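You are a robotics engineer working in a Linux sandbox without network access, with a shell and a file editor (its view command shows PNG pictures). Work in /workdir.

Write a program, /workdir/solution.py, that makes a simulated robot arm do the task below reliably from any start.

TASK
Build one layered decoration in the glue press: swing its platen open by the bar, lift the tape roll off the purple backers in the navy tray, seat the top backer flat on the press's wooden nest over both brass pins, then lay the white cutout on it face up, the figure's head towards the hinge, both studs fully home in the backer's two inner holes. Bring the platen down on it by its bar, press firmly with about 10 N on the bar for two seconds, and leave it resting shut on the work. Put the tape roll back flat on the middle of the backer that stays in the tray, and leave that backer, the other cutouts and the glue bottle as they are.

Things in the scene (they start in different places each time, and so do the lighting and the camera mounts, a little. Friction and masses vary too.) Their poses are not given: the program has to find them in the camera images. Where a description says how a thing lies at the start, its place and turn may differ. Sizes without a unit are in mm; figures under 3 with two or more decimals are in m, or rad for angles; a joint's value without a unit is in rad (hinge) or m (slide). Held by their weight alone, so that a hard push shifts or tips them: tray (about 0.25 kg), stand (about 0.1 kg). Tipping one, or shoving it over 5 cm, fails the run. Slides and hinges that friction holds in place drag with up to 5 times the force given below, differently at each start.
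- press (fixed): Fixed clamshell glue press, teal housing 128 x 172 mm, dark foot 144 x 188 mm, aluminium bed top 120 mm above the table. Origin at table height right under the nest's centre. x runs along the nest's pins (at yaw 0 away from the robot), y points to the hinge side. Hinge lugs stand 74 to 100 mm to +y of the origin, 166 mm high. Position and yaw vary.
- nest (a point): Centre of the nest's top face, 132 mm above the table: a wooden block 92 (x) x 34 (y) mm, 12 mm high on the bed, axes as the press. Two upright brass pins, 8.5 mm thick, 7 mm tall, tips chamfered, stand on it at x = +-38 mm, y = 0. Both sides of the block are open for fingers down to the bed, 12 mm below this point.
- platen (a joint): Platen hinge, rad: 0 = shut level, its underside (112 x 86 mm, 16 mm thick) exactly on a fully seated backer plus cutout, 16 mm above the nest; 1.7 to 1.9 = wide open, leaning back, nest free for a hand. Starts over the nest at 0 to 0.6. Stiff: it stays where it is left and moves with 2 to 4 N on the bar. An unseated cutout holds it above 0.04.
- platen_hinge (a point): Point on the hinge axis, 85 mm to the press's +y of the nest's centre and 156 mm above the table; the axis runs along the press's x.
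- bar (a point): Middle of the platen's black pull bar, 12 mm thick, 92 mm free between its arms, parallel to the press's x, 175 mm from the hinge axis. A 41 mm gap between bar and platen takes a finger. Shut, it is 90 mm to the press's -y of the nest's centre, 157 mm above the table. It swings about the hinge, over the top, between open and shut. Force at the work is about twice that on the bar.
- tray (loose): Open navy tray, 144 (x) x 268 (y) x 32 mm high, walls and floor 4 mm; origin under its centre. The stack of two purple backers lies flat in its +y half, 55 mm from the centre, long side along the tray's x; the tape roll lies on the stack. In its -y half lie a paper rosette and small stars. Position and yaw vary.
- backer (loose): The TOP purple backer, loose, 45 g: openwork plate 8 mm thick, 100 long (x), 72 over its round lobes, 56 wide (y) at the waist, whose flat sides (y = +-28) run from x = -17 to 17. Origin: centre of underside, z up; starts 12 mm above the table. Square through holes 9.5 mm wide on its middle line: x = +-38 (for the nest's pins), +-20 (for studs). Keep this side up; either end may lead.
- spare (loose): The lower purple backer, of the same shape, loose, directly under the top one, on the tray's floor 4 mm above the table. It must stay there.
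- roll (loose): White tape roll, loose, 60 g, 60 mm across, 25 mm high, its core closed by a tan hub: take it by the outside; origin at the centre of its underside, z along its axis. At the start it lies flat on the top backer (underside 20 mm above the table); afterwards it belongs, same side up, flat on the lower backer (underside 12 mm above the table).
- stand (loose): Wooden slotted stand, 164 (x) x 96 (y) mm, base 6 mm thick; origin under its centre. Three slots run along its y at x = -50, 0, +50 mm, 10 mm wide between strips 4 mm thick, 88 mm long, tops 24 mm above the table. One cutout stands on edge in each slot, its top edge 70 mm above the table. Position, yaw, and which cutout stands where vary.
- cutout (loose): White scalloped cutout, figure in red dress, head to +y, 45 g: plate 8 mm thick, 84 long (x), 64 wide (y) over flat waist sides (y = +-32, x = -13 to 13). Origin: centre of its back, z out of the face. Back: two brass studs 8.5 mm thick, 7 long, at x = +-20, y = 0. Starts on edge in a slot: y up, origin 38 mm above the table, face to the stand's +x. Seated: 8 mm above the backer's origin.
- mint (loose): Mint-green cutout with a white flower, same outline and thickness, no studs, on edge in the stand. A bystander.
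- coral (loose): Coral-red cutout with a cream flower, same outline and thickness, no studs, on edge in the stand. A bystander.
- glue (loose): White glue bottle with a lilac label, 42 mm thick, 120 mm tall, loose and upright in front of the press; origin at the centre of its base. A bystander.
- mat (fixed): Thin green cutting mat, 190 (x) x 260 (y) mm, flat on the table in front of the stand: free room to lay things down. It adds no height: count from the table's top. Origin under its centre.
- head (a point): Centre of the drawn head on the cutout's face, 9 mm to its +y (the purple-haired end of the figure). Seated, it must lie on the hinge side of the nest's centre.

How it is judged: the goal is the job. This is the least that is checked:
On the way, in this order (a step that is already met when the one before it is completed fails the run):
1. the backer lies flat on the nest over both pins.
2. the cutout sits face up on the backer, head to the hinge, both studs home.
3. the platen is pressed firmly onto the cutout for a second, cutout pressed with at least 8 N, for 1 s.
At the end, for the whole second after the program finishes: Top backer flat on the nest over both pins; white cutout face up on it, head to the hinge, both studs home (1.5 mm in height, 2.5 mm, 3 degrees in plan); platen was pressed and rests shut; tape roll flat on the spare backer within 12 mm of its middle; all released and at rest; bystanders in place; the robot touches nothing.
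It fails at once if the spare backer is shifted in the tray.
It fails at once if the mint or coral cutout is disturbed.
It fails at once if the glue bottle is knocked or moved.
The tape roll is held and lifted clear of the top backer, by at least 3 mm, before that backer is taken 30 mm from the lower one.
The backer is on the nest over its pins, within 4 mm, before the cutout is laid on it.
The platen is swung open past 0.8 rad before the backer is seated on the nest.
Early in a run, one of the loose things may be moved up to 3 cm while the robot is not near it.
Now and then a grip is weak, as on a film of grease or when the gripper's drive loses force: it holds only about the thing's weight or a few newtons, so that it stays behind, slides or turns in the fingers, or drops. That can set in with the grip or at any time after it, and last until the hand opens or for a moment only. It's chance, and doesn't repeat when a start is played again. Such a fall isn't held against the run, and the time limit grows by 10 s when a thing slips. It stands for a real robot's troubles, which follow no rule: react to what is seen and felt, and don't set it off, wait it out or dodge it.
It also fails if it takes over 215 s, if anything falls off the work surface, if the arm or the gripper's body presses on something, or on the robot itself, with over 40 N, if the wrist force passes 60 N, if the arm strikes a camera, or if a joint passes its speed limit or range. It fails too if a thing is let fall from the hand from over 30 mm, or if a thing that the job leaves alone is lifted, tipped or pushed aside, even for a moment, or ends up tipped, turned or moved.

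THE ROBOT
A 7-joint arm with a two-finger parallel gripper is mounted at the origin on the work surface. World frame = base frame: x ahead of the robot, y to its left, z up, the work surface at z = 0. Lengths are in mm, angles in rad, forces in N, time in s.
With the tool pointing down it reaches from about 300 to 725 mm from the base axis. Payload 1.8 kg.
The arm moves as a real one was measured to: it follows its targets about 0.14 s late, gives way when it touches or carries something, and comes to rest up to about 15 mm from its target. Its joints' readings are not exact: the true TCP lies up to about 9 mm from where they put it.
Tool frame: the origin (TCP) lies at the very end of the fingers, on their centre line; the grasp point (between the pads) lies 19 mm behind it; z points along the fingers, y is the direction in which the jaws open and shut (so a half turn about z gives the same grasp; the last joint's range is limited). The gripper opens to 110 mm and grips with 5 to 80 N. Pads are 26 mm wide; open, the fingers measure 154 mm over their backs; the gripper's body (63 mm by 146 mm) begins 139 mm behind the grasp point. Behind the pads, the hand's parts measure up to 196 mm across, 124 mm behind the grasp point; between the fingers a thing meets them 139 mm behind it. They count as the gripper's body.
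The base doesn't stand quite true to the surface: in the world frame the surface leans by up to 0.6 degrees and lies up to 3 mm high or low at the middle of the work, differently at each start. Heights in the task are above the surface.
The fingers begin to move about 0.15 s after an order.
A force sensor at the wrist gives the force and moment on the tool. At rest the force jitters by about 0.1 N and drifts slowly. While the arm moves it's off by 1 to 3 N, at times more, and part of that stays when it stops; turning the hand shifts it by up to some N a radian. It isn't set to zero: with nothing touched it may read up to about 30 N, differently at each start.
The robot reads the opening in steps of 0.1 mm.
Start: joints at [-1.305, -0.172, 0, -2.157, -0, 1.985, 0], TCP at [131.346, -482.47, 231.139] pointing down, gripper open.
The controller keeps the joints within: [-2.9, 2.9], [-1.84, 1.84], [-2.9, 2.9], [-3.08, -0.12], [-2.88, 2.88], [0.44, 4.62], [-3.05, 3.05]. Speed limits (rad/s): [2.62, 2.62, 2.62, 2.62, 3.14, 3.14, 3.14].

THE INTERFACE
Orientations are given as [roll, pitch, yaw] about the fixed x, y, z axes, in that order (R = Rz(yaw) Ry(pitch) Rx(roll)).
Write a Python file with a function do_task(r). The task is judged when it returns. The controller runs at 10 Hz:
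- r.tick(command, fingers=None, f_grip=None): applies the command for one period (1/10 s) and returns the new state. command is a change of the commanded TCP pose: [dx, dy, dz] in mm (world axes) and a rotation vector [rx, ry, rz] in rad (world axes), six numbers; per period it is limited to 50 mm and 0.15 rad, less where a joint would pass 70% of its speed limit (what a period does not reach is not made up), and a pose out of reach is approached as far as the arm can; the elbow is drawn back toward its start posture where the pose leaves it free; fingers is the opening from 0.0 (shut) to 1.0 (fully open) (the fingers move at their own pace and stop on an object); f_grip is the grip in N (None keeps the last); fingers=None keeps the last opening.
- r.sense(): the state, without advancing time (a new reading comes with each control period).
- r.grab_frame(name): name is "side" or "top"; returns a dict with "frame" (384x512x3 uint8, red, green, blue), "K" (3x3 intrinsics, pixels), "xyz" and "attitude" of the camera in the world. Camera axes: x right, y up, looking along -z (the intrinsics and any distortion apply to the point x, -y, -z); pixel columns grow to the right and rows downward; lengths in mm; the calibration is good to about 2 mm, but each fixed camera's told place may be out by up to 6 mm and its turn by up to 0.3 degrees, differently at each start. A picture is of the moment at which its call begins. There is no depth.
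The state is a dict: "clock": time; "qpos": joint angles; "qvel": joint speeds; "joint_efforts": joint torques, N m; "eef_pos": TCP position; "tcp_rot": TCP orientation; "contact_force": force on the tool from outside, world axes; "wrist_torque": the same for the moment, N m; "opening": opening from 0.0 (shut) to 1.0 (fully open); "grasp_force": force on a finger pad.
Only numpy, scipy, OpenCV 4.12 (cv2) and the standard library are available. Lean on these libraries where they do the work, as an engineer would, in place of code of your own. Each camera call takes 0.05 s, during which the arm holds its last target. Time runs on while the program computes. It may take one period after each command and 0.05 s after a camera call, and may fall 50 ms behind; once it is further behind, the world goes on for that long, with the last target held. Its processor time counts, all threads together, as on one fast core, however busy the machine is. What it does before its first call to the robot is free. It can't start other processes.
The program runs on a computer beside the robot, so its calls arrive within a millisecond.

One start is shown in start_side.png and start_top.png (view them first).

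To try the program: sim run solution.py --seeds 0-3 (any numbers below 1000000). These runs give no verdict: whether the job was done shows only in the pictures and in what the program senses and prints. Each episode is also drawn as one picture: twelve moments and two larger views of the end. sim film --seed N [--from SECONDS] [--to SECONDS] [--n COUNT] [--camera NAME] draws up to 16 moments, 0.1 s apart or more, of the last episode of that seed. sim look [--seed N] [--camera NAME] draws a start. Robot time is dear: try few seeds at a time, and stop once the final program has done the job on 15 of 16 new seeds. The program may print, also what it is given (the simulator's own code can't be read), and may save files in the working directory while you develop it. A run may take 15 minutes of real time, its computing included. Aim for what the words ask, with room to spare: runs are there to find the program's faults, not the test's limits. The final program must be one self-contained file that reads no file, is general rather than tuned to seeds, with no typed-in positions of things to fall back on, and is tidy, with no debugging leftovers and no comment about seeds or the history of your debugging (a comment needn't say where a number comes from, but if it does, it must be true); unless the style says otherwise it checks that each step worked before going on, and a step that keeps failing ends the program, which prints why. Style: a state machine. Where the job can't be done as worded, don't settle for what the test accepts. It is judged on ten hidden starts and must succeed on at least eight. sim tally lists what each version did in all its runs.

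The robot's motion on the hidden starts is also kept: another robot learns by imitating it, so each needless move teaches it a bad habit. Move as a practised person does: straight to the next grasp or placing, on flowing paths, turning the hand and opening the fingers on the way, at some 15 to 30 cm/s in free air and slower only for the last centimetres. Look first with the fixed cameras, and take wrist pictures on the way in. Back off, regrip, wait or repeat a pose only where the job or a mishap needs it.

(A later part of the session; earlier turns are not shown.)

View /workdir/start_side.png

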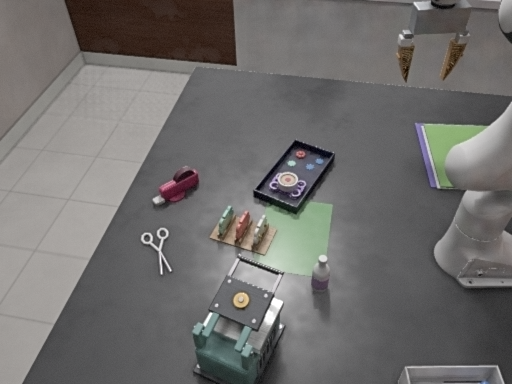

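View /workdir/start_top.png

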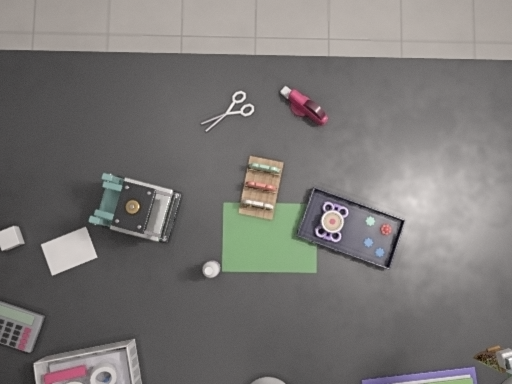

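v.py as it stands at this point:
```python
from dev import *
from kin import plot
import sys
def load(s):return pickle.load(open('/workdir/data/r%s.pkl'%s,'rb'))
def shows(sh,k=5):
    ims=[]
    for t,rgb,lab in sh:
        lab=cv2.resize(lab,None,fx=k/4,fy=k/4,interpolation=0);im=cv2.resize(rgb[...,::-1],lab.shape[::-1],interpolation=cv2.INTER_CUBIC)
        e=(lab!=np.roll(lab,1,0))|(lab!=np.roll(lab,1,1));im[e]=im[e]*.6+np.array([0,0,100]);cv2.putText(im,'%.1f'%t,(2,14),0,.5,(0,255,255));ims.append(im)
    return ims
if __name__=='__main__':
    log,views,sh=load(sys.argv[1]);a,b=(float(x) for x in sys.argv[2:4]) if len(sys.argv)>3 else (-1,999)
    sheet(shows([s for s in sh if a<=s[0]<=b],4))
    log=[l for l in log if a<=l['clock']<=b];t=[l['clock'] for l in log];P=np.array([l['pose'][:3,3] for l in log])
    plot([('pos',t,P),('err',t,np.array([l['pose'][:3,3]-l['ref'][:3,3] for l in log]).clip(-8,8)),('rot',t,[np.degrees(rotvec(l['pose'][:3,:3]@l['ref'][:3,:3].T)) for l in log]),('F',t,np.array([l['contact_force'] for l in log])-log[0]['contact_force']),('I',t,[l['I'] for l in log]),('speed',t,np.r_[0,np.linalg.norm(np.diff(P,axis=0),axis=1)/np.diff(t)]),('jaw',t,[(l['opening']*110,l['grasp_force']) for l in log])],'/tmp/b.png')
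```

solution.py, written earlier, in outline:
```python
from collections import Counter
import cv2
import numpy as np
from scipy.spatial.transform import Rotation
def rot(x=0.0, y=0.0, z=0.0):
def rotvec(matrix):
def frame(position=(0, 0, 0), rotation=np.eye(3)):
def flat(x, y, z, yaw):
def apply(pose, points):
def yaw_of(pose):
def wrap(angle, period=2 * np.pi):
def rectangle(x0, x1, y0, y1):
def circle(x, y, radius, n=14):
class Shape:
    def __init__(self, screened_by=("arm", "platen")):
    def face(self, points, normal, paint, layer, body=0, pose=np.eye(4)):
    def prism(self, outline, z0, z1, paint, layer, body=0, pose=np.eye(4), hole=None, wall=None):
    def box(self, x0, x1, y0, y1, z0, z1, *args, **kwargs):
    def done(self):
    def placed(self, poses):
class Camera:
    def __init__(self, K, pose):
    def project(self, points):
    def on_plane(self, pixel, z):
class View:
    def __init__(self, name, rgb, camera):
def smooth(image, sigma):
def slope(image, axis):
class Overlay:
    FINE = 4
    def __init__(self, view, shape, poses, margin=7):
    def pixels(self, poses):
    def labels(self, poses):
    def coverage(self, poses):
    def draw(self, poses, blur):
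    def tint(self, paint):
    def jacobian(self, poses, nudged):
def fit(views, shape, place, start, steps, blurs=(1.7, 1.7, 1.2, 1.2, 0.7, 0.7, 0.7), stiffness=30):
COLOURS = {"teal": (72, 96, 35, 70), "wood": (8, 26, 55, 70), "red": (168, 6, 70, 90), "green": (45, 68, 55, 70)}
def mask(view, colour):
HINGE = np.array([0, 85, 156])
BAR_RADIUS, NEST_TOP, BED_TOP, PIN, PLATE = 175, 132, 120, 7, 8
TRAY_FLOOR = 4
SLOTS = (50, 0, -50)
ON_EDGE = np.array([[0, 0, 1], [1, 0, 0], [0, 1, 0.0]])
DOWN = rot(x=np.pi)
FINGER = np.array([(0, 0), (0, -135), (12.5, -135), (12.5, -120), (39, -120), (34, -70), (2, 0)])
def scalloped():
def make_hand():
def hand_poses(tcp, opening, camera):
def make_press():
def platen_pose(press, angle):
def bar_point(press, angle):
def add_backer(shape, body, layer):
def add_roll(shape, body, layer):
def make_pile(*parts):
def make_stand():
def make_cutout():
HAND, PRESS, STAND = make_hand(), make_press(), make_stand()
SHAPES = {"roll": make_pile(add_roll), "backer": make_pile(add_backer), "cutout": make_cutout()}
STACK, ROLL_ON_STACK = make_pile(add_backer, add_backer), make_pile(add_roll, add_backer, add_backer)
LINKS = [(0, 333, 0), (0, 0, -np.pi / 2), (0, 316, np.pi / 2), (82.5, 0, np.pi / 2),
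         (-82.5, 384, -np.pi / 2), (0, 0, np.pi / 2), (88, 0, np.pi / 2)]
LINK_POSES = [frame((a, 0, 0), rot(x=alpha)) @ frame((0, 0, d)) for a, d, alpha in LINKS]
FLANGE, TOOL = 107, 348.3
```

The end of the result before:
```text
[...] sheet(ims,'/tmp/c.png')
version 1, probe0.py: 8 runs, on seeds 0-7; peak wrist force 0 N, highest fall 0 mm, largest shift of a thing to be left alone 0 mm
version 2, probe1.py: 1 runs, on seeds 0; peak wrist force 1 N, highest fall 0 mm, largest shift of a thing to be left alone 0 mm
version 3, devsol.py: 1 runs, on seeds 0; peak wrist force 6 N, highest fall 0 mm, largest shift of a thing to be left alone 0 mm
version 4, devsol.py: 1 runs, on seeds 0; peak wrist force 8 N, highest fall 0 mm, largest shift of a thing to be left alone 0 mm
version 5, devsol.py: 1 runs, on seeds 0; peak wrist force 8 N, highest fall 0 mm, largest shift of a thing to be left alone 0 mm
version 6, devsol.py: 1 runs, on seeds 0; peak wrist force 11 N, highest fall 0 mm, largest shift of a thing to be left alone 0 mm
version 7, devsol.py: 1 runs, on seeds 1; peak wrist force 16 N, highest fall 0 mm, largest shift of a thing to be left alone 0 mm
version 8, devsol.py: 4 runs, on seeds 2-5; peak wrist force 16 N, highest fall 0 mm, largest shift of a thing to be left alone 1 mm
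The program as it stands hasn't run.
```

```bash
cd /workdir && sed -n 52,85p src/4_scene.py; cat ik.py kin.py | head -80; for s in 0 1 2 3 4; do ./L $s | grep -E "  lay |^seed|peaks|touch|glue"; done
```

View /workdir/start_top.png

View /workdir/start_side.png

```text
    for yaw in HALF_TURN:
        template = np.zeros((65, 65), np.float32)
        for outline, value in patches:
            pixels = camera.project(apply(flat(*home, yaw), np.c_[outline, np.zeros(len(outline))])) - anchor + 32
            cv2.fillPoly(template, [np.round(pixels * 16).astype(np.int32)], value, shift=4)
        scores = cv2.matchTemplate(window, 2 * template - cv2.dilate(template, np.ones((7, 7))), cv2.TM_CCORR)
        _, score, _, (u, v) = cv2.minMaxLoc(scores / template.sum())
        if score > best[0]:
            best = score, flat(*camera.on_plane((x0 + u, y0 + v), z), yaw)
    return best[1], best[0]


def nudged(pose, x):
    """The pose shifted by x[0], x[1] and turned about the vertical by x[2]."""
    return moved(pose, np.array([x[0], x[1], 0, 0, 0, x[2]]))


def fit_level(view, shape, guess, below=(), **options):
    """Slides and turns a shape, with copies of it at the heights `below`, onto one view."""
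    def place(x, _):
        return [raised(nudged(guess, x), height) for height in (0, *below)]

    x, (overlay,) = fit([view], shape, place, (0, 0, 0), PLANAR, **options)
    DEV.show([overlay], place, x)  # DEV
    return nudged(guess, x), overlay


def resemblance(thing, overlay):
    """How well an overlay explains its view, or 0 if the colours found are not the thing's."""
    if overlay.visible < 0.3:
        return 0.0
    if thing == "roll":
        right = overlay.tint("dot")[1] > overlay.tint("roll")[1] + 25 and overlay.tint("roll")[0] > 130
    elif thing == "backer":
from kin import *
from vis import rot
np.set_printoptions(precision=2,suppress=True,linewidth=200)
def ik(p,R):
    q=np.array([np.arctan2(p[1],p[0]),0,0,-2.2,0,2.2,0.])
    for i in range(300):
        pp,RR,J=fk(q);J[:3]/=1000;e=np.r_[(p-pp)/1000,Rot.from_matrix(R@RR.T).as_rotvec()]
        J[:,2]=0;d=J.T@np.linalg.solve(J@J.T+1e-4*np.eye(6),e);q+=d*min(1,.1/abs(d).max())
    return q,np.linalg.norm(e[:3])*1000
D=rot(x=np.pi)
for P,yaw in (((585,335),-.3),((585,335),.3),((500,215),.3),((500,215),-.3)):
  for tilt in(0,.25,.45):
    R=rot(z=yaw)@rot(x=tilt)@D;b=np.r_[P,0]+rot(z=yaw)@[0,85-175*np.cos(1.88),156+175*np.sin(1.88)]
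    print(P,yaw,tilt,*ik(b+24*R[:,2],R))
for P in((380,-60),(430,-60),(380,30),(440,30)):
  for ph in(60,90,120,140,220,250):
    R=rot(z=np.radians(ph-90))@rot(x=-.63)@D;print(P,ph,*ik(np.r_[P,36],R))
print(ik(np.array([330,-90,5.]),D))
import numpy as np
from scipy.spatial.transform import Rotation as Rot
DH=[(0,333,0),(0,0,-np.pi/2),(0,316,np.pi/2),(82.5,0,np.pi/2),(-82.5,384,-np.pi/2),(0,0,np.pi/2),(88,0,np.pi/2)]
def chain(q):
    T=np.eye(4);out=[]
    for (a,d,al),t in zip(DH,q):
        ca,sa,c,s=np.cos(al),np.sin(al),np.cos(t),np.sin(t)
        T=T@np.array([[c,-s,0,a],[s*ca,c*ca,-sa,-d*sa],[s*sa,c*sa,ca,d*ca],[0,0,0,1]]);out.append(T)
    return out
def fk(q):
    Ts=chain(q);T=Ts[-1];p=T[:3,3]+348.3*T[:3,2]
    J=np.array([np.r_[np.cross(t[:3,2],p-t[:3,3]),t[:3,2]] for t in Ts]).T
    return p,T[:3,:3],J
def plot(series,fn,W=1800,H=220):
    import cv2
    rows=[]
    cols=[(0,0,255),(0,150,0),(255,0,0),(0,0,0),(200,0,200),(0,160,200),(160,160,0)]
    for name,t,ys in series:
        im=np.full((H,W,3),255,np.uint8);ys=np.atleast_2d(np.array(ys,float).T);lo,hi=np.nanmin(ys),np.nanmax(ys);hi+=1e-9
        t=np.array(t);X=(t-t[0])/(t[-1]-t[0])*(W-1)
        for k in range(int(t[0])+1,int(t[-1])+1):
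            x=int((k-t[0])/(t[-1]-t[0])*(W-1));cv2.line(im,(x,0),(x,H),(225,225,225));cv2.putText(im,str(k),(x,H-3),0,.35,(0,0,0))
        y0=int(H-5-(0-lo)/(hi-lo)*(H-10));cv2.line(im,(0,y0),(W,y0),(180,180,180))
        for y,c in zip(ys,cols): cv2.polylines(im,[np.c_[X,H-5-(y-lo)/(hi-lo)*(H-10)].astype(np.int32)],False,c,1,cv2.LINE_AA)
        cv2.putText(im,'%s %.4g..%.4g'%(name,lo,hi),(5,15),0,.5,(0,0,0));cv2.line(im,(0,0),(W,0),(0,0,0));rows.append(im)
    cv2.imwrite(fn,np.vstack(rows))
seed 0: ran (57.88 s, 1.07 s of it while the program computed)
  peaks (forces smoothed over 0.04 s; joint_speed as a share of its limit): {'wrist_N': 10.75, 'joint_speed': 0.73}
    glue [394.47875977 213.65081787] 3926.054 mat [449.47875977   3.65081787] 1.5631920697763388
    touch [ 593.4 -235.2   21.5] 5.5 0.7
    glue [394.47875977 213.65081787] 4504.631 mat [449.47875977   3.65081787] 1.5631920697763388
    touch [435.1 -94.5   5.1] 4.1 3.1
    touch [540.3 216.4 135.8] 4.9 0.8
    lay [153.12   0.85 479.58  16.99   0.    30.34 346.74]
    touch [458.7  38.4  35.3] 8.6 -0.4
    touch [541.1 216.1 141.7] 4.1 3.1
    touch [ 591.4 -234.4   19.2] 4.7 4.4
seed 0 drawn, picture: /workdir/pics/film_13_0.png
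seed 1: ran (63.16 s, 2.26 s of it while the program computed)
  peaks (forces smoothed over 0.04 s; joint_speed as a share of its limit): {'wrist_N': 15.65, 'joint_speed': 0.57}
    glue [433. 117.] 3622.6313
    touch [ 557.4 -173.2   17.1] 5.3 1.1
    glue [433. 117.] 4892.5103
    touch [393.5 -87.9   4.5] 7.2 -0.1
    touch [572.2 327.4 134.6] 5.8 0.7
      lay [460.41  -0.2  484.88 -45.77   0.    17.18 564.86]
      lay [423.72  -0.05 500.43  -5.27   0.    17.37 563.15]
      lay [654.65   0.1  380.26 -17.22   0.    11.54 419.24]
      lay [376.43   0.25 380.26 -17.22   0.    25.15 386.18]
      lay [325.8    0.4  380.26 -17.22   0.    27.39 351.69]
      lay [277.56   0.55 380.44  -3.65   0.    33.75 324.58]
      lay [420.38   0.7  395.63   9.72   0.    27.86 308.96]
      lay [392.18   0.85 470.25 -18.43   0.    20.56 322.26]
    touch [367.3  24.4  36.5] 4.7 1.8
    touch [572.6 327.2 135.7] 4.4 0.6
    touch [ 561.8 -176.6   14.6] 3.5 2.9
seed 1 drawn, picture: /workdir/pics/film_14_1.png
seed 2: stopped at 33.52 s: the arm or the gripper's body pressed on something with over 40 N (33.52 s, 1.63 s of it while the program computed)
  peaks (forces smoothed over 0.04 s; joint_speed as a share of its limit): {'wrist_N': 9.45, 'joint_speed': 0.6}
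    glue [356. 157.] 6110.6895
    touch [ 595.3 -220.4   20.1] 5.4 1.1
    glue [352. 153.] 5702.8833
    touch [423.1 -97.6   3.4] 3.9 2.2
    touch [497.2 217.7 135.9] 2.7 1.4
      lay [686.92  -0.2  512.65 -39.27   0.     0.   593.22]
      lay [680.92  -0.05 512.65 -39.27   0.     0.   561.32]
      lay [674.92   0.1  512.65 -39.27   0.     0.   527.64]
      lay [668.92   0.25 512.65 -39.27   0.     0.   492.64]
      lay [661.65   0.4  437.66 -40.28   0.     3.81 388.72]
      lay [631.08   0.55 436.92  14.     0.     6.19 380.49]
      lay [551.66   0.7  392.48 -27.32   0.    29.85 284.68]
      lay [680.92   0.85 512.65 -39.27   0.     0.   353.41]
    touch [385.2   0.5  33.4] 4.2 5.7
seed 3: ran (62.39 s, 1.69 s of it while the program computed)
  peaks (forces smoothed over 0.04 s; joint_speed as a share of its limit): {'wrist_N': 13.89, 'joint_speed': 0.56}
    glue [442. 144.] 5863.1797
    touch [ 538.7 -262.5   19.2] 4.6 2.2
    glue [446. 144.] 5119.868
    touch [507.8 -87.6   3.5] 9.0 0.8
    touch [555.5 280.8 137.7] 6.8 1.7
      lay [313.46  -0.2  385.93 -98.52   0.    35.69 454.37]
      lay [307.46  -0.05 385.93 -98.52   0.    31.2  422.01]
      lay [288.92   0.1  400.93 -98.59   0.    33.35 402.06]
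      lay [251.36   0.25 401.22 -30.73   0.    30.31 396.8 ]
      lay [222.57   0.4  416.33  -3.65   0.    30.34 389.13]
      lay [209.95   0.55 446.22 -30.92   0.    33.73 364.81]
      lay [196.67   0.7  461.27 -17.41   0.    35.99 348.9 ]
      lay [197.67   0.85 461.33  -3.84   0.    34.47 320.92]
    touch [444.4   3.3  33.1] 2.7 1.2
    touch [555.1 281.  140.6] 3.9 3.5
    touch [ 538.4 -265.1   16. ] 5.4 1.8
seed 4: ran (61.0 s, 1.7 s of it while the program computed)
  peaks (forces smoothed over 0.04 s; joint_speed as a share of its limit): {'wrist_N': 16.2, 'joint_speed': 0.61}
    glue [430. 129.] 3026.4983
    touch [ 531.4 -165.3   22.6] 7.1 1.6
    glue [430. 129.] 4706.047
    touch [380.  -97.    5.4] 6.3 0.7
    touch [568.6 318.7 141.4] 4.2 1.1
      lay [530.94  -0.2  472.04 -40.05   0.    14.41 554.75]
      lay [579.66  -0.05 487.04 -40.03   0.    11.1  537.18]
      lay [670.49   0.1  382.04 -40.16   0.    10.65 409.19]
      lay [322.12   0.25 382.   -13.01   0.    27.22 389.97]
      lay [260.59   0.4  382.   -13.01   0.    32.61 355.56]
      lay [262.01   0.55 381.99   0.56   0.    34.   328.4 ]
      lay [359.08   0.7  442.   -12.94   0.    22.94 334.35]
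      lay [356.51   0.85 457.   -12.93   0.    26.26 312.88]
    touch [373.9  12.5  36.1] 3.6 1.1
    touch [567.6 320.5 141.9] 3.3 2.7
    touch [ 528.2 -168.8   14.4] 3.9 1.7
```

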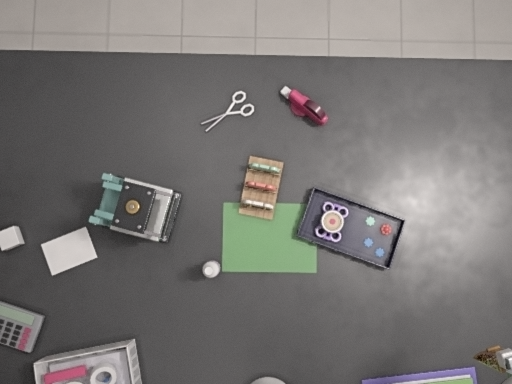

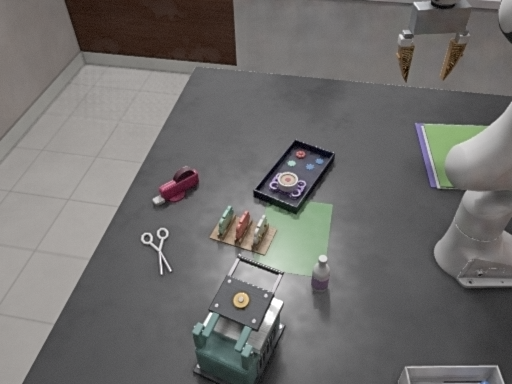

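```bash
cd /workdir && cat dev.py | head -30; for s in 0 1 3 4; do ./L $s | grep -E "follow cutout|hand "; done; ./L 5 | tail -32; cat > t1.py <<'E'
from v import *
for s in range(6):
    log,views,sh=load(s)
    q=np.array([l['qpos'] for l in log]);print(s,q.min(0).round(2),q.max(0).round(2))
log,views,sh=load(5)
for l in log[-22:]:print(round(l['clock'],2),l['pose'][:3,3].round(1),round(l['opening']*110,1),round(l['grasp_force'],1),np.round(l['contact_force'],1))
E
python3 t1.py
```

```text
from vis import *
import pickle,glob,time
np.set_printoptions(precision=3,suppress=True,linewidth=220)
def mkview(n,f): return View(n,f['frame'],Camera(f['K'],frame(f['xyz'],Rotation.from_euler('xyz',f['attitude']).as_matrix())))
def starts():
    return [[mkview(n,fr[n][0]) for n in('top','side')] for s,fr in (pickle.load(open(f,'rb')) for f in sorted(glob.glob('/workdir/data/start_*.pkl')))]
def show(o,poses,k=4):
    lab=cv2.resize(o.labels(poses),None,fx=k/4,fy=k/4,interpolation=cv2.INTER_NEAREST)
    im=cv2.resize(o.view.rgb[o.low[1]:o.high[1],o.low[0]:o.high[0],::-1],lab.shape[::-1],interpolation=cv2.INTER_CUBIC)
    e=(lab!=np.roll(lab,1,0))|(lab!=np.roll(lab,1,1));im[e]=im[e]*.5+np.array([0,0,127]);return im
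def sheet(ims,fn='/tmp/a.png',W=1900):
    rows=[[]]
    for im in ims:
        if sum(i.shape[1] for i in rows[-1])+im.shape[1]>W:rows.append([])
        rows[-1].append(im)
    out=[]
    for r in rows:
        h=max(i.shape[0] for i in r);x=np.hstack([np.pad(i,((0,h-i.shape[0]),(0,0),(0,0))) for i in r]);out.append(np.pad(x,((0,0),(0,max(W-x.shape[1],0)),(0,0)))[:,:W])
    cv2.imwrite(fn,np.vstack(out))
def learn(build,g,free,cases,steps,iters=6,st=1.0,blurs=(1.1,.7,.7),prior=300):
    """cases: [views,place,x]; alternates pose fits and a joint (Schur) shape step"""
    for it in range(iters):
        sh=build(g);alt=[[build({**g,k:g[k]+s*st}) for s in(1,-1)] for k in free];n=len(free);H=np.eye(n)*prior;b=np.zeros(n);cost=[]
        for c in cases:
            views,place,x=c;x,ov=fit(views,sh,place,x,steps,blurs);c[2]=x;m=n+len(x);h=np.eye(m)*1.;gr=np.zeros(m)
            for o in ov:
                P=place(x,o.view);o.draw(P,.7);r=o.residual;J=[]
                def rr(P):
                    c=o.coverage(P);a=smooth(c,.78)[o.used];b=smooth(c,1.73)[o.used];return np.hstack([a@o.colours[:,:1]-a.sum(-1)[:,None]*o.bands[0][2],b@o.colours[:,1:]-b.sum(-1)[:,None]*o.bands[1][2]]).ravel()/2
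                for a in alt:
    hand [520. 138. 266.] [ 1.4 -2.8] 0.81
    hand [ 593. -231.   93.] [ 2.  -3.7] 0.8
    hand [ 578. -224.   52.] [0.6 0.3] 0.81
    in hand [-0.15 -0.28  0.   -0.   -0.   -0.  ]
    hand [543. 209. 168.] [-0.1  2.9] 0.79
    hand [638. -58. 104.] [-0. -2.] 0.83
    hand [457.  35.  46.] [-0.2 -0.3] 0.85
    in hand [ 1.38 -1.22 -0.87 -0.01 -0.01  0.  ]
    hand [570. 329. 354.] [-0.1 -0. ] 0.85
    hand [584. 241. 251.] [ 3.8 -4.9] 0.91 1.0
    hand [ 558. -169.   81.] [ 3.5 -3.6] 0.86 1.0
    hand [ 555. -172.   45.] [0.3 0.4] 0.84 1.0
    hand [573. 313. 163.] [-0.1  2.5] 0.77 1.0
    in hand [1.17 1.61 0.01] 0.74 0.55
    hand [601.  17. 110.] [ 0.9 -1.5] 0.86 1.0
    follow cutout side [-2.29  5.17  0.    0.    0.    0.03] 0.91 0.9
    follow cutout top [0.35 1.64 0.   0.   0.   0.01] 0.0 0.45
    hand [363.  24.  44.] [0.6 1.6] 0.83 1.0
    hand [566. 321. 162.] [-1.1 -0. ] 0.78 0.92
    in hand [-0.77 -2.41 -0.16] 0.0 0.38
    hand [544. 449. 347.] [ 0.9 -0.3] 0.94 0.94
    follow cutout side [-0.42  1.42  0.    0.    0.    0.02] 0.97 0.39
    follow cutout top [-0.19  0.9   0.    0.    0.   -0.01] 0.91 1.0
    hand [393. -87.  63.] [-0.2  1. ] 0.86 1.0
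    hand [552. 179. 224.] [2.2 0.2] 0.94 1.0
    hand [ 538. -260.   85.] [ 1.8 -1.1] 0.84 1.0
    hand [ 538. -257.   47.] [0.6 1.4] 0.73 1.0
    hand [556. 267. 163.] [0.  1.7] 0.82 0.99
    hand [580.  64. 109.] [ 1. -1.] 0.86 1.0
    follow cutout side [-3.99  6.14  0.    0.    0.    0.  ] 0.92 0.96
    follow cutout top [ 1.07 -2.2   0.    0.    0.    0.01] 0.0 0.45
    hand [439.  10.  38.] [1.6 0.5] 0.8 1.0
    hand [552. 275. 165.] [-0.5 -0. ] 0.8 0.89
    hand [550. 403. 346.] [-0.2 -2.1] 0.95 0.96
    follow cutout side [1.5  0.39 0.   0.   0.   0.01] 0.94 0.64
    follow cutout top [-0.77 -0.26  0.    0.    0.   -0.01] 0.91 1.0
    hand [508. -86.  61.] [ 1.  -0.1] 0.81 1.0
    hand [546. 237. 261.] [ 4.2 -1.8] 0.94 1.0
    hand [ 532. -162.   84.] [ 2.3 -3.8] 0.75 1.0
    hand [ 515. -165.   44.] [-0.5 -0.3] 0.87 1.0
    hand [567. 308. 161.] [-0.4 -1.9] 0.8 1.0
    hand [673.  73. 103.] [ 1.9 -0.2] 0.77 1.0
    follow cutout side [0.84 4.61 0.   0.   0.   0.03] 0.95 0.68
    follow cutout top [-0.74  2.52  0.    0.    0.   -0.02] 0.0 0.45
    hand [373.  20.  40.] [0.5 1.3] 0.83 1.0
    hand [561. 313. 163.] [-0.3  0.2] 0.78 1.0
    hand [593. 438. 347.] [0.6 1.8] 0.96 0.96
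    follow cutout side [-0.25 -0.07  0.    0.    0.   -0.01] 0.91 1.0
    follow cutout top [ 1.52 -0.58  0.    0.    0.    0.  ] 0.87 1.0
    hand [379. -96.  65.] [-0.5 -0.2] 0.8 1.0
     17.7 s  pick_backer
    hand [ 483. -192.   46.] [ 0.5 -0.3] 0.91 1.0
      update [-0.16 -0.1 ] [0.36 0.45]
    clench 52.8 45.0
    grasp [-0.18 -0.07  1.5 ]
     20.7 s  seat_backer
             the backer slipped out of the fingers
     21.0 s  find_backer
    Traceback (most recent call last):
      File "/workdir/devsol.py", line 1647, in do_task
        try:_do(r)
            ~~~^^^
      File "/workdir/devsol.py", line 1631, in do_task
        Job(r).run()
        ~~~~~~~~~~^^
      File "/workdir/devsol.py", line 1034, in run
        state = getattr(self, state)()
      File "/workdir/devsol.py", line 1618, in find_backer
        pose = self.locate("backer")
      File "/workdir/devsol.py", line 1591, in locate
        pose = self.scene.search(thing, self.scene.look())
      File "/workdir/devsol.py", line 976, in search
        beneath = [spare] * (thing == "backer" and np.linalg.norm(between(spare, start)[:3]) < 110)
                  ~~~~~~~~^~~~~~~~~~~~~~~~~~~~~~~~~~~~~~~~~~~~~~~~~~~~~~~~~~~~~~~~~~~~~~~~~~~~~~~~~
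    TypeError: can't multiply sequence by non-int of type 'numpy.bool'
    
    saved /workdir/data/run_346268.pkl
seed 2 drawn, picture: /workdir/pics/film_18_2.png
seed 3 drawn, picture: /workdir/pics/film_18_3.png
seed 4 drawn, picture: /workdir/pics/film_18_4.png
seed 5 drawn, picture: /workdir/pics/film_18_5.png
4 run
0 [-1.3  -0.6  -0.22 -2.81 -1.39  1.72 -1.74] [ 0.37  0.47  0.8  -1.54  0.46  2.73  0.85]
1 [-1.3  -0.71 -0.22 -2.93 -0.88  1.62 -1.81] [ 0.48  0.39  0.93 -1.2   0.4   2.69  0.82]
2 [-1.3  -0.74 -0.24 -3.07 -0.71  1.93 -1.82] [ 0.33  0.46  1.17 -1.8   0.52  2.9   1.17]
3 [-1.3  -0.55 -0.26 -2.81 -1.32  1.73 -1.38] [ 0.44  0.39  0.5  -1.44  0.45  2.67  1.08]
4 [-1.31 -0.66 -0.32 -2.85 -0.94  1.71 -1.27] [ 0.48  0.53  0.43 -1.27  0.45  2.67  1.  ]
5 [-1.3  -0.57 -0.22 -2.78 -0.01  1.84 -0.19] [ 0.33  0.34  0.38 -1.34  0.41  2.68  1.  ]
19.16 [ 477.3 -183.3   47. ] 72.1 0.0 [ 1.  -7.2 -1.2]
19.26 [ 483.2 -192.    45.8] 72.1 0.0 [ 2.3 -7.5 -1.1]
19.41 [ 486.5 -194.7   45.9] 72.1 0.0 [ 0.9 -6.  -0.6]
19.51 [ 486.7 -194.4   45.7] 72.1 0.0 [ 0.8 -5.8 -0.9]
19.61 [ 487.  -194.9   43.2] 72.1 0.0 [ 1.  -5.2 -0.6]
19.71 [ 487.4 -195.8   37.3] 72.1 0.0 [ 0.8 -4.9 -1. ]
19.81 [ 487.  -196.    29.1] 72.1 0.0 [ 1.4 -5.3 -1.3]
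19.91 [ 486.5 -195.7   21.1] 72.1 0.0 [ 1.6 -5.7 -1.7]
20.01 [ 486.5 -195.4   15.7] 72.1 0.0 [ 0.7 -6.4 -1.5]
20.11 [ 486.9 -195.3   13.6] 72.1 0.0 [ 0.4 -6.1 -1.1]
20.21 [ 487.2 -195.6   13.5] 72.1 0.0 [ 0.9 -5.8 -1. ]
20.31 [ 487.2 -195.8   13.5] 72.1 0.0 [ 0.8 -5.8 -1. ]
20.41 [ 487.2 -195.8   13.5] 65.4 0.0 [ 0.7 -5.8 -1.1]
20.51 [ 487.2 -195.8   13.5] 56.9 0.1 [ 0.7 -5.9 -1.2]
20.61 [ 487.2 -195.7   13.5] 52.8 45.0 [ 0.9 -5.6 -0.7]
20.71 [ 487.2 -195.7   13.5] 52.8 45.0 [ 0.5 -6.1 -0.6]
20.81 [ 487.4 -195.6   13.7] 53.9 7.1 [ 0.6 -6.  -1.8]
20.91 [ 487.  -194.9   15.7] 53.8 6.1 [ 0.8 -6.6 -2.1]
21.01 [ 487.2 -192.5   23.5] 25.8 0.0 [ 0.8 -6.8 -2.2]
21.11 [ 489.9 -187.7   38. ] 3.1 0.0 [ 1.7 -5.   1.9]
21.21 [ 491.7 -184.3   47.5] 0.5 0.0 [ 1.4 -5.3  1. ]
21.31 [ 491.  -183.7   48.8] 0.5 0.0 [ 2.5 -5.5 -0.4]
```

```bash
cd /workdir && cat > lat.py <<'E'
import pickle,sys,numpy as np,io,contextlib
import solution as S
from solution import *
from scipy.optimize import least_squares
np.set_printoptions(precision=2,suppress=True,linewidth=200)
runs=[]
for s in sys.argv[1:]:
    log,views,sh=pickle.load(open('data/r%s.pkl'%s,'rb'));obs=[];last=None
    for v in views:
        first=v['state']['clock']!=last;last=v['state']['clock']
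        if v['name']!='side' or not first or last<1:continue
        view=View('side',v['rgb'],Camera(v['K'],v['cam']));view.screens=v['screens'];tcp=v['tcp'];op=v['state']['opening']*110
        place=lambda x,_:hand_poses(frame(tcp[:3,3]+view.camera.pose[:3,:2]@x,tcp[:3,:3]),op,view.camera)
        x,(o,)=fit([view],HAND,place,(0,0),(1,1))
        if o.match>.65:obs.append((np.array(v['state']['qpos']),np.array(v['state']['qvel']),view.camera.project(apply(place(x,view)[-1],(0,0,-70))),last,op,np.array(v['state']['joint_efforts'])));told=v['told']
    c=Calibration();c.told['side']=told;runs.append((c,obs))
def res(c,obs,x,tau):
    X=np.zeros(34);X[6:19]=x*c.spread[6:19]
    return np.array([c.camera('side',X).project(apply(c.tcp(q+tau*qd,X),(0,0,-70)))-p for q,qd,p,*_ in obs])
for tau in(-.06,-.04,-.02,0,.02,.04,.06):
    tot=0;out=[]
    for c,obs in runs:
        r=least_squares(lambda x:np.r_[res(c,obs,x,tau).ravel()/.3,x],np.zeros(13));tot+=r.cost;out.append((r.x,res(c,obs,r.x,tau)))
    print(tau,tot,np.vstack([o[1] for o in out]).std(0))
    if tau==0:keep=out
for (c,obs),(x,r) in zip(runs,keep):
    print(x)
    for o,e in zip(obs,r):
        print('  %.1f'%o[3],c.tcp(o[0])[:3,3].round(),(jacobian_at(joint_frames(o[0]),TOOL)@o[1])[:3].round(3)*1000,round(o[4]),e)
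E
python3 lat.py 0 1 2 3 4 5
```

```text
Traceback (most recent call last):
  File "/workdir/lat.py", line 12, in <module>
    view=View('side',v['rgb'],Camera(v['K'],v['cam']));view.screens=v['screens'];tcp=v['tcp'];op=v['state']['opening']*110
                                                                    ~^^^^^^^^^^^
KeyError: 'screens'
```

```bash
cd /workdir && sed -i "s/v\['screens'\]/v.get('screens',{})/" lat.py && python3 lat.py 0 1 2 3 4 5
```

```text
-0.06 866.4278132340872 [0.7  1.12]
-0.04 450.22018852742144 [0.5  0.81]
-0.02 187.98148200721948 [0.3  0.51]
0 81.28972781528992 [0.17 0.31]
0.02 131.57331124070288 [0.24 0.41]
0.04 340.0955836881865 [0.42 0.7 ]
0.06 707.9403129951575 [0.62 1.02]
[-0.14  1.52  0.78 -0.99 -0.7  -0.16 -0.63  1.37 -0.04 -1.83 -1.01 -0.58  0.  ]
  4.0 [520. 137. 266.] [23. 29.  3.] 36 [0.   0.02]
  8.4 [577. 357. 310.] [ 1. -2. -9.] 34 [-0.18 -0.06]
  11.9 [ 594. -233.   94.] [   9.  -44. -149.] 80 [ 0.1  -0.42]
  13.1 [ 597. -235.   26.] [ 7. -3.  4.] 80 [ 0.04 -0.46]
  16.6 [438. -95.   9.] [-13.   3.  -1.] 77 [-0.16  0.21]
  18.0 [ 582. -224.   58.] [ 98. -79. -12.] 78 [-0.11  0.11]
  19.7 [ 595. -235.   20.] [1. 0. 1.] 53 [-0.    0.54]
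  21.0 [ 591. -202.  180.] [-16. 154. 117.] 53 [0.05 0.41]
  22.8 [546. 210. 175.] [ -9.  83. -71.] 53 [0.01 0.44]
  24.8 [544. 220. 142.] [-1.  1. -2.] 53 [0.09 0.26]
  25.1 [544. 220. 142.] [ 6. -3.  4.] 66 [ 0.12 -0.15]
  27.9 [644. -56. 110.] [  -1.   -2. -117.] 28 [ 0.04 -0.62]
  29.0 [645. -57.  58.] [-5.  1. -9.] 28 [ 0.02 -0.52]
  31.9 [463.  42.  40.] [ 50. -12.  -9.] 7 [-0.27 -0.  ]
  34.4 [463.  37.  52.] [ 50. -13. -24.] 84 [ 0.13 -0.37]
  36.1 [470.  37.  12.] [-3. -2. -1.] 61 [0.08 0.28]
  38.1 [534. 214. 178.] [ 16.  50. -41.] 61 [0.13 0.37]
  40.3 [545. 220. 148.] [1. 2. 2.] 61 [0.19 0.13]
  42.3 [571. 331. 361.] [ 35.  81. -33.] 36 [-0.11 -0.17]
  56.2 [ 597. -232.  123.] [-3.  2.  2.] 78 [-0.16 -0.07]
[-0.2   0.76  0.38 -0.11 -0.72  0.2  -0.91  1.51 -0.33 -1.   -0.44 -0.59  0.  ]
  3.9 [584. 241. 252.] [61. 89. -6.] 38 [ 0.07 -0.3 ]
  12.4 [ 560. -172.   84.] [ -1.  -2. -93.] 80 [ 0.02 -0.61]
  15.0 [ 563. -175.   28.] [-1.  1. -1.] 57 [-0.01 -0.22]
  17.6 [399. -88.   8.] [-1.  1. -1.] 78 [-0.    0.33]
  19.2 [ 560. -172.   49.] [ 76. -25.  -3.] 72 [0.09 0.02]
  23.3 [576. 316. 167.] [ -1. 141. -42.] 53 [0.02 0.5 ]
  25.3 [575. 333. 138.] [-0.  0.  0.] 53 [0.28 0.23]
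  27.9 [606.  20. 114.] [   3.   -8. -158.] 28 [-0.29 -0.49]
  34.2 [363.  39.  57.] [-24.  72.  67.] 98 [-0.05 -0.21]
  36.6 [370.  27.  47.] [  1.  -1. -90.] 84 [-0.4   0.15]
  41.0 [570. 326. 166.] [ 56.  74. -32.] 61 [0.41 0.05]
  42.8 [575. 333. 140.] [ 1. -1.  0.] 61 [ 0.22 -0.02]
  44.9 [544. 453. 352.] [-10.  40.   6.] 38 [-0.34 -0.14]
  56.0 [399. -87.  67.] [   3.   -4. -103.] 80 [-0.09  0.16]
  57.9 [400. -88.   7.] [ 1. -1.  0.] 57 [-0.14  0.55]
  61.6 [ 567. -175.   88.] [-6.  3.  1.] 80 [ 0.19 -0.01]
[-1.71  0.4   0.56 -1.65  0.74 -0.97 -0.48  0.73 -0.14 -1.06 -0.53 -0.65  0.  ]
  4.0 [479. 118. 184.] [ 33.  69. -13.] 38 [-0.06 -0.04]
  12.4 [ 594. -222.   89.] [   1.    7. -143.] 80 [ 0.06 -0.19]
  15.0 [ 595. -221.   26.] [-2. -0. -1.] 57 [ 0.16 -0.37]
  18.0 [424. -98.   5.] [-3. -0. -0.] 78 [-0.12 -0.01]
  19.8 [ 582. -216.   67.] [  89.  -57. -138.] 72 [-0.14  0.28]
  23.8 [501. 201. 168.] [ -7. 132. -31.] 53 [0.08 0.25]
  25.6 [498. 220. 138.] [-0. -3. -1.] 53 [0.01 0.2 ]
  28.6 [528. -44. 112.] [  -6.   -3. -156.] 28 [ 0.12 -0.23]
[-0.45 -1.02  0.27  1.54  0.37  0.3  -0.51  0.9  -0.87 -1.63 -0.4  -0.88  0.  ]
  4.4 [552. 180. 223.] [ 58.  93. -10.] 38 [ 0.08 -0.01]
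  13.1 [ 539. -260.   86.] [  -1.    2. -121.] 80 [ 0.24 -0.21]
  15.7 [ 541. -261.   25.] [-1.  1. -1.] 57 [ 0.21 -0.04]
  18.4 [510. -86.   4.] [-0. -5.  0.] 78 [-0.03 -0.  ]
  19.9 [ 540. -255.   48.] [ 19. -95. -15.] 72 [0.11 0.42]
  23.9 [556. 270. 162.] [  2. 124. -34.] 53 [0.14 0.43]
  28.6 [555. 286. 137.] [1. 2. 2.] 53 [0.24 0.28]
  31.1 [582.  68. 110.] [   2.    2. -148.] 28 [-0.09 -0.28]
  37.0 [436.  22.  54.] [-25.  45.  78.] 98 [-0.1   0.04]
  38.5 [442.  12.  38.] [  7.  -4. -16.] 84 [-0.28  0.04]
  42.4 [553. 280. 166.] [ 31.  73. -17.] 61 [0.09 0.04]
  44.4 [556. 286. 141.] [1. 3. 3.] 61 [0.34 0.08]
  46.3 [549. 408. 347.] [-16.  79.   1.] 38 [-0.22 -0.57]
  55.9 [513. -84.  63.] [  4.  -3. -83.] 80 [-0.35 -0.22]
  57.6 [514. -85.   6.] [1. 1. 0.] 57 [-0.2  0.1]
  61.0 [ 544. -263.   88.] [-5.  6. -1.] 80 [-0.19  0.03]
[-0.13  1.35  0.25 -1.17 -0.91 -0.12 -0.63  1.62  0.24 -0.69  0.14  0.17  0.  ]
  4.3 [546. 238. 261.] [40. 67. -2.] 38 [-0.06  0.2 ]
  12.5 [ 533. -163.   85.] [  -7.   -2. -123.] 80 [-0.02 -0.24]
  15.0 [ 536. -163.   32.] [-0. -2.  0.] 57 [ 0.15 -0.39]
  17.6 [388. -98.  11.] [-3.  1. -1.] 78 [0.09 0.09]
  19.0 [ 521. -164.   51.] [ 93. -41. -12.] 72 [ 0.17 -0.03]
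  22.9 [569. 313. 167.] [  7. 117. -41.] 53 [ 0.33 -0.77]
  26.6 [569. 325. 140.] [-0. -3. -3.] 53 [-0.02  0.22]
  29.3 [676.  76. 110.] [  -2.   -0. -110.] 28 [-0.43 -0.16]
  36.8 [377.  22.  45.] [ 21. -32. -23.] 84 [-0.34  0.17]
  40.7 [562. 317. 169.] [ 61.  90. -35.] 61 [ 0.16 -0.21]
  42.5 [571. 324. 142.] [ 0. -2. -1.] 61 [-0.03  0.4 ]
  44.5 [592. 442. 354.] [11. 72.  5.] 38 [-0.05  0.28]
  54.5 [383. -95.  71.] [   8.   -4. -114.] 80 [ 0.   -0.09]
  56.2 [385. -96.   9.] [-0. -1.  0.] 57 [0.03 0.52]
  59.6 [ 531. -167.   91.] [-5.  1.  1.] 80 [-0.   -0.08]
[ 0.11  0.9  -0.01 -0.86 -0.03  0.08 -0.43  0.37 -0.13 -1.04 -0.01 -0.48  0.  ]
  4.3 [570. 195. 274.] [51. 84. -1.] 38 [-0.04  0.23]
  12.3 [ 488. -191.   83.] [  -5.   -4. -104.] 80 [ 0.13 -0.54]
  15.0 [ 489. -194.   24.] [-2. -1. -1.] 57 [ 0.04 -0.55]
  17.7 [386. -27.   5.] [6. 1. 3.] 78 [-0.1   0.19]
  19.3 [ 486. -192.   47.] [ 39. -54.  -8.] 72 [-0.03 -0.15]
  21.3 [ 494. -183.   50.] [-25.  -0. -14.] 0 [0.01 0.75]
```

```bash
cd /workdir && cat > t1.py <<'E'
from v import *
from solution import View,Camera,corners,sample,apply
import re
for s in (1,3,4):
    log,views,sh=load(s);txt=open(f'logs/{s}.txt').read();t0=float(re.search(r'([\d.]+) s  lay_cutout',txt)[1])
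    L=[l for l in log if t0-.05<l['clock']<t0+.9]
    for l in L:print(round(l['clock'],2),(l['pose'][:3,3]-L[0]['pose'][:3,3]).round(1),(l['ref'][:3,3]-L[0]['pose'][:3,3]).round(1),np.round(np.array(l['contact_force'])-L[0]['contact_force'],1))
    print(views[0]['cam'][:3,3],views[1]['cam'][:3,3])
    st=views[-1]['poses']['stand']
    for v in views:
        w=View(v['name'],v['rgb'],Camera(v['K'],v['cam']));o=[]
        for x in(50,0,-50):
            px=w.camera.project(apply(st,corners((x-1.5,x+1.5),range(-12,13,4),(70,))));ok=sample(v['screens']['arm'],px)==0
            o.append((round(ok.mean(),1),*(sample(w.ycc,px)[ok].mean(0)-(0,256,256)).round()) if ok.any() else None)
        print(round(v['state']['clock'],1),v['name'],[np.array(a) for a in o])
E
python3 t1.py | sed 's/array//g'
```

```text
29.98 [0. 0. 0.] [-0.2  0.2  0.1] [0. 0. 0.]
30.07 [ 0. -0.  0.] [-0.2  0.2  0.2] [ 0.4 -0.   0. ]
30.18 [-0.   0.   1.7] [-0.2  0.2  2.6] [-0.5  0.4 -1.6]
30.27 [0.  0.2 9.9] [-0.2  0.2 11. ] [-0.1 -0.3 -1.9]
30.38 [ 0.7  0.4 26.5] [-0.2  0.2 26.8] [ 0.8 -0.  -1.4]
30.48 [ 0.9  0.7 49.9] [-0.4  0.2 48.9] [ 2.8 -0.6  0.3]
30.57 [-2.9 -0.5 76. ] [-3.1  0.3 74.1] [ 3.1 -1.  -0.3]
30.68 [ -9.9  -2.  101.4] [-10.5   0.6  97.8] [ 2.2 -0.4  1.8]
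30.77 [-23.   -2.4 120.7] [-23.5   1.  116.2] [-2.3 -0.9  2.1]
30.88 [-41.6  -0.8 131.5] [-41.2   1.7 127.3] [-0.9 -0.9  1. ]
[371.272 808.075 992.361] [ 435.944   27.542 1320.309]
0.0 side [([  1., 182.,  66., -27.]), ([  1., 213., -24.,  -4.]), ([  1., 247.,   5.,  -6.])]
0.0 top [([  1., 179.,  67., -35.]), ([  1., 210., -15., -15.]), ([  1., 238.,   8., -14.])]
3.9 side [([  1., 135.,  51., -19.]), (None, dtype=object), ([  1., 202.,   4.,  -3.])]
9.1 top [([  1., 147.,  61., -30.]), ([  1., 176., -17., -11.]), ([  1., 203.,   8., -12.])]
12.4 side [([  1., 179.,  66., -26.]), ([  1., 208., -26.,  -3.]), ([  1., 240.,   5.,  -5.])]
15.0 side [([  1., 176.,  67., -27.]), ([  1., 204., -25.,  -4.]), ([  1., 237.,   6.,  -7.])]
15.0 top [([  1., 180.,  71., -36.]), ([  1., 208., -18., -13.]), ([  1., 235.,   9., -13.])]
17.6 side [([  1., 176.,  68., -27.]), ([  1., 206., -25.,  -4.]), ([  1., 237.,   6.,  -7.])]
17.6 top [([  1., 186.,  73., -37.]), ([  1., 216., -19., -13.]), ([  1., 241.,   8., -13.])]
19.2 side [([  1., 177.,  67., -27.]), ([  1., 205., -25.,  -4.]), ([  1., 238.,   6.,  -7.])]
23.3 side [(None, dtype=object), (None, dtype=object), (None, dtype=object)]
25.3 side [(None, dtype=object), (None, dtype=object), (None, dtype=object)]
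25.7 top [([  1., 132.,  55., -29.]), ([  1., 168., -15., -12.]), ([  1., 211.,   9., -12.])]
27.9 side [([  1., 157.,  61., -25.]), ([  1., 181., -21.,  -4.]), ([  1., 217.,   6.,  -6.])]
29.3 top [(None, dtype=object), (None, dtype=object), (None, dtype=object)]
34.2 side [([  1., 181.,  69., -28.]), ([  1., 210., -26.,  -5.]), ([  1.,  92.,  13., -15.])]
34.2 top [([  1., 192.,  73., -38.]), ([  1., 224., -17., -15.]), ([  1., 207.,  32., -41.])]
36.6 side [([  1., 163.,  63., -26.]), ([  1., 192., -24.,  -4.]), ([  1.,  76.,  12., -13.])]
41.0 side [(None, dtype=object), (None, dtype=object), (None, dtype=object)]
42.8 side [(None, dtype=object), (None, dtype=object), (None, dtype=object)]
44.9 side [(None, dtype=object), ([  1., 157., -20.,  -3.]), ([  1.,  56.,   9., -11.])]
44.9 top [([  1., 148.,  60., -30.]), ([  1., 177., -15., -12.]), ([  1., 162.,  27., -33.])]
56.0 side [([  1., 170.,  66., -26.]), ([  1., 201., -24.,  -4.]), ([  1.,  83.,  12., -13.])]
57.9 side [([  1., 177.,  68., -27.]), ([  1., 209., -25.,  -4.]), ([  1.,  88.,  12., -13.])]
57.9 top [([  1., 188.,  73., -37.]), ([  1., 216., -18., -15.]), ([  1., 200.,  32., -40.])]
61.6 side [([  1., 178.,  68., -27.]), ([  1., 208., -25.,  -4.]), ([  1.,  86.,  11., -13.])]
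32.78 [0. 0. 0.] [-0.5  0.2 -0.2] [0. 0. 0.]
32.88 [0. 0. 0.] [-0.5  0.2 -0.1] [ 0.2  0.  -0.8]
32.98 [-0.2  0.1  2.2] [-0.5  0.2  2.9] [ 0.1 -0.9 -2.9]
33.08 [-0.2  0.3 11.4] [-0.5  0.2 12.6] [ 0.1 -0.1 -1.7]
33.18 [ 0.1  0.8 28.7] [-0.5  0.2 29.2] [-0.8 -0.2 -2.4]
33.28 [ 0.5  1.4 49.6] [-0.5  0.2 49. ] [ 0.1 -0.9  0.2]
33.38 [ 0.1  1.4 67.8] [-0.5  0.2 66.6] [ 0.1 -0.7  1.1]
33.48 [-1.2  0.6 78.3] [-0.7  0.1 77.7] [-0.4 -1.   1.1]
33.58 [-4.2 -1.  81.3] [-2.6 -0.6 81.7] [ 1.5 -0.5  0.3]
33.68 [-8.4 -3.9 81. ] [-7.6 -2.6 82. ] [ 2.1  1.3 -1.8]
[333.338 814.245 975.877] [ 436.325   23.163 1322.617]
0.0 side [([  1., 233., -30.,  -3.]), ([  1., 205.,  67., -28.]), ([  1., 254.,  -0.,  -0.])]
0.0 top [([  1., 212., -16., -14.]), ([  1., 180.,  66., -34.]), ([  1., 228.,  10., -14.])]
4.4 side [([  1., 202., -26.,  -2.]), ([  0.7, 177. ,  61. , -26. ]), ([  0.4, 223. ,   4. ,  -8. ])]
9.3 top [([  1., 184., -15., -13.]), ([  1., 154.,  60., -30.]), ([  1., 199.,   9., -13.])]
13.1 side [([  1., 203., -28.,  -3.]), ([  1., 171.,  69., -28.]), ([  1., 230.,   1.,  -5.])]
15.7 side [([  1., 192., -27.,  -4.]), ([  1., 167.,  67., -28.]), ([  1., 225.,   1.,  -6.])]
15.7 top [([  1., 180., -15., -13.]), ([  1., 155.,  61., -31.]), ([  1., 201.,   8., -13.])]
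18.4 side [([  1., 184., -26.,  -4.]), ([  1., 160.,  67., -28.]), ([  1., 217.,   1.,  -5.])]
18.4 top [([  1., 186., -16., -12.]), ([  1., 156.,  62., -31.]), ([  1., 200.,   8., -13.])]
19.9 side [([  1., 185., -25.,  -4.]), ([  1., 162.,  70., -28.]), ([  1., 220.,   1.,  -6.])]
23.9 side [(None, dtype=object), (None, dtype=object), ([  1., 205.,   1.,  -5.])]
28.6 side [(None, dtype=object), (None, dtype=object), ([  1., 214.,   1.,  -5.])]
29.0 top [([  1., 183., -14., -13.]), ([  1., 156.,  60., -30.]), ([  1., 205.,   9., -13.])]
31.1 side [([  1., 189., -26.,  -4.]), ([  1., 164.,  65., -26.]), ([  0.8, 216. ,   2. ,  -6. ])]
32.2 top [(None, dtype=object), (None, dtype=object), (None, dtype=object)]
37.0 side [([  1., 208., -28.,  -3.]), ([  1., 176.,  68., -29.]), ([  1., 101.,  16., -19.])]
37.0 top [([  1., 208., -15., -14.]), ([  1., 176.,  64., -34.]), ([  1., 144.,  32., -38.])]
38.5 side [([  1., 209., -28.,  -3.]), ([  1., 178.,  69., -29.]), ([  1.,  94.,  16., -19.])]
42.4 side [(None, dtype=object), (None, dtype=object), ([  1.,  91.,  14., -17.])]
44.4 side [(None, dtype=object), (None, dtype=object), ([  1.,  91.,  14., -17.])]
46.3 side [(None, dtype=object), ([  1., 178.,  65., -28.]), ([  1.,  97.,  15., -17.])]
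46.3 top [([  1., 195., -12., -15.]), ([  1., 165.,  60., -32.]), ([  1., 148.,  30., -35.])]
55.9 side [([  1., 213., -28.,  -2.]), ([  1., 183.,  66., -28.]), ([  1.,  92.,  14., -17.])]
57.6 side [([  1., 211., -28.,  -2.]), ([  1., 181.,  66., -27.]), ([  1.,  91.,  14., -18.])]
57.6 top [([  1., 201., -13., -15.]), ([  1., 171.,  61., -33.]), ([  1., 156.,  30., -36.])]
61.0 side [([  1., 214., -28.,  -2.]), ([  1., 185.,  66., -28.]), ([  1.,  95.,  14., -18.])]
31.23 [0. 0. 0.] [-0.2  0.3  0.1] [0. 0. 0.]
31.33 [ 0.  -0.   0.1] [-0.2  0.3  0.2] [ 0.2 -0.  -0.3]
31.43 [-0.1 -0.2  1.9] [-0.2  0.3  2.6] [-0.2 -0.  -2. ]
31.53 [-0.  -0.6 10.1] [-0.2  0.3 10.9] [ 0.1 -0.6 -1.2]
31.63 [ 0.6 -0.9 26.9] [-0.2  0.3 26.7] [-0.6 -0.3 -0.4]
31.73 [-0.4 -1.5 50.5] [-1.7  0.  48.9] [-0.4 -0.1 -1.3]
31.83 [-5.9 -3.1 77.5] [-8.2 -1.2 74.1] [2.1 0.5 0.9]
31.93 [-18.7  -5.2 102.9] [-21.8  -3.8  97.8] [ 2.1 -1.2  0.4]
32.03 [-40.7  -7.4 121.7] [-42.5  -7.8 116.2] [1.4 0.1 2.5]
[ 384.614  782.167 1008.638] [ 433.852   16.053 1326.598]
0.0 side [([  1., 219.,   2.,  -2.]), ([  1., 188., -18.,  -7.]), ([  1., 149.,  53., -25.])]
0.0 top [([  1., 180.,  17., -19.]), ([  1., 156.,  -0., -19.]), ([  1., 140.,  52., -32.])]
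4.3 side [([  1., 165.,   2.,  -1.]), ([  0.1, 148. ,   4. , -21. ]), ([  0.1, 136. ,  44. , -32. ])]
9.0 top [([  1., 190.,   9., -10.]), ([  1., 164., -12., -11.]), ([  1., 136.,  52., -28.])]
12.5 side [([  1., 199.,   3.,  -3.]), ([  1., 177., -17.,  -8.]), ([  1., 162.,  60., -28.])]
15.0 side [([  1., 186.,   2.,  -2.]), ([  1., 175., -16.,  -7.]), ([  1., 154.,  55., -26.])]
15.0 top [([  1., 175.,  13., -15.]), ([  1., 160.,  -8., -14.]), ([  1., 144.,  55., -30.])]
17.6 side [([  1., 198.,   2.,  -2.]), ([  1., 179., -15.,  -7.]), ([  1., 146.,  50., -24.])]
17.6 top [([  1., 183.,  13., -15.]), ([  1., 158.,  -5., -15.]), ([  1., 144.,  52., -30.])]
19.0 side [([  1., 190.,   2.,  -2.]), ([  1., 178., -16.,  -8.]), ([  1., 160.,  58., -26.])]
22.9 side [(None, dtype=object), (None, dtype=object), ([  0.4, 138. ,  55. , -24. ])]
26.6 side [(None, dtype=object), (None, dtype=object), (None, dtype=object)]
27.1 top [([  1., 208.,  10., -12.]), ([  1., 182., -13., -12.]), ([  1., 160.,  59., -30.])]
29.3 side [([  0.6, 159. ,   2. ,  -3. ]), ([  1., 161., -15.,  -6.]), ([  1., 137.,  51., -24.])]
30.7 top [(None, dtype=object), (None, dtype=object), (None, dtype=object)]
35.3 side [([  1., 148.,  20., -20.]), ([  1., 200., -21.,  -7.]), ([  1., 156.,  60., -28.])]
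35.3 top [([  1., 161.,  32., -35.]), ([  1., 189., -14., -12.]), ([  1., 163.,  59., -31.])]
36.8 side [([  1., 137.,  18., -18.]), ([  1., 183., -17.,  -7.]), ([  1., 146.,  53., -26.])]
40.7 side [(None, dtype=object), (None, dtype=object), (None, dtype=object)]
42.5 side [(None, dtype=object), (None, dtype=object), (None, dtype=object)]
44.5 side [(None, dtype=object), ([  1., 169., -19.,  -6.]), ([  1., 139.,  55., -25.])]
44.5 top [([  1., 130.,  27., -29.]), ([  1., 158., -13., -10.]), ([  1., 138.,  52., -27.])]
54.5 side [([  1., 126.,  17., -18.]), ([  1., 188., -19.,  -6.]), ([  1., 152.,  54., -26.])]
56.2 side [([  1., 125.,  18., -18.]), ([  1., 188., -18.,  -7.]), ([  1., 149.,  54., -26.])]
56.2 top [([  1., 122.,  29., -32.]), ([  1., 164.,  -9., -13.]), ([  1., 151.,  55., -30.])]
59.6 side [([  1., 123.,  17., -17.]), ([  1., 185., -18.,  -8.]), ([  1., 166.,  61., -29.])]
```

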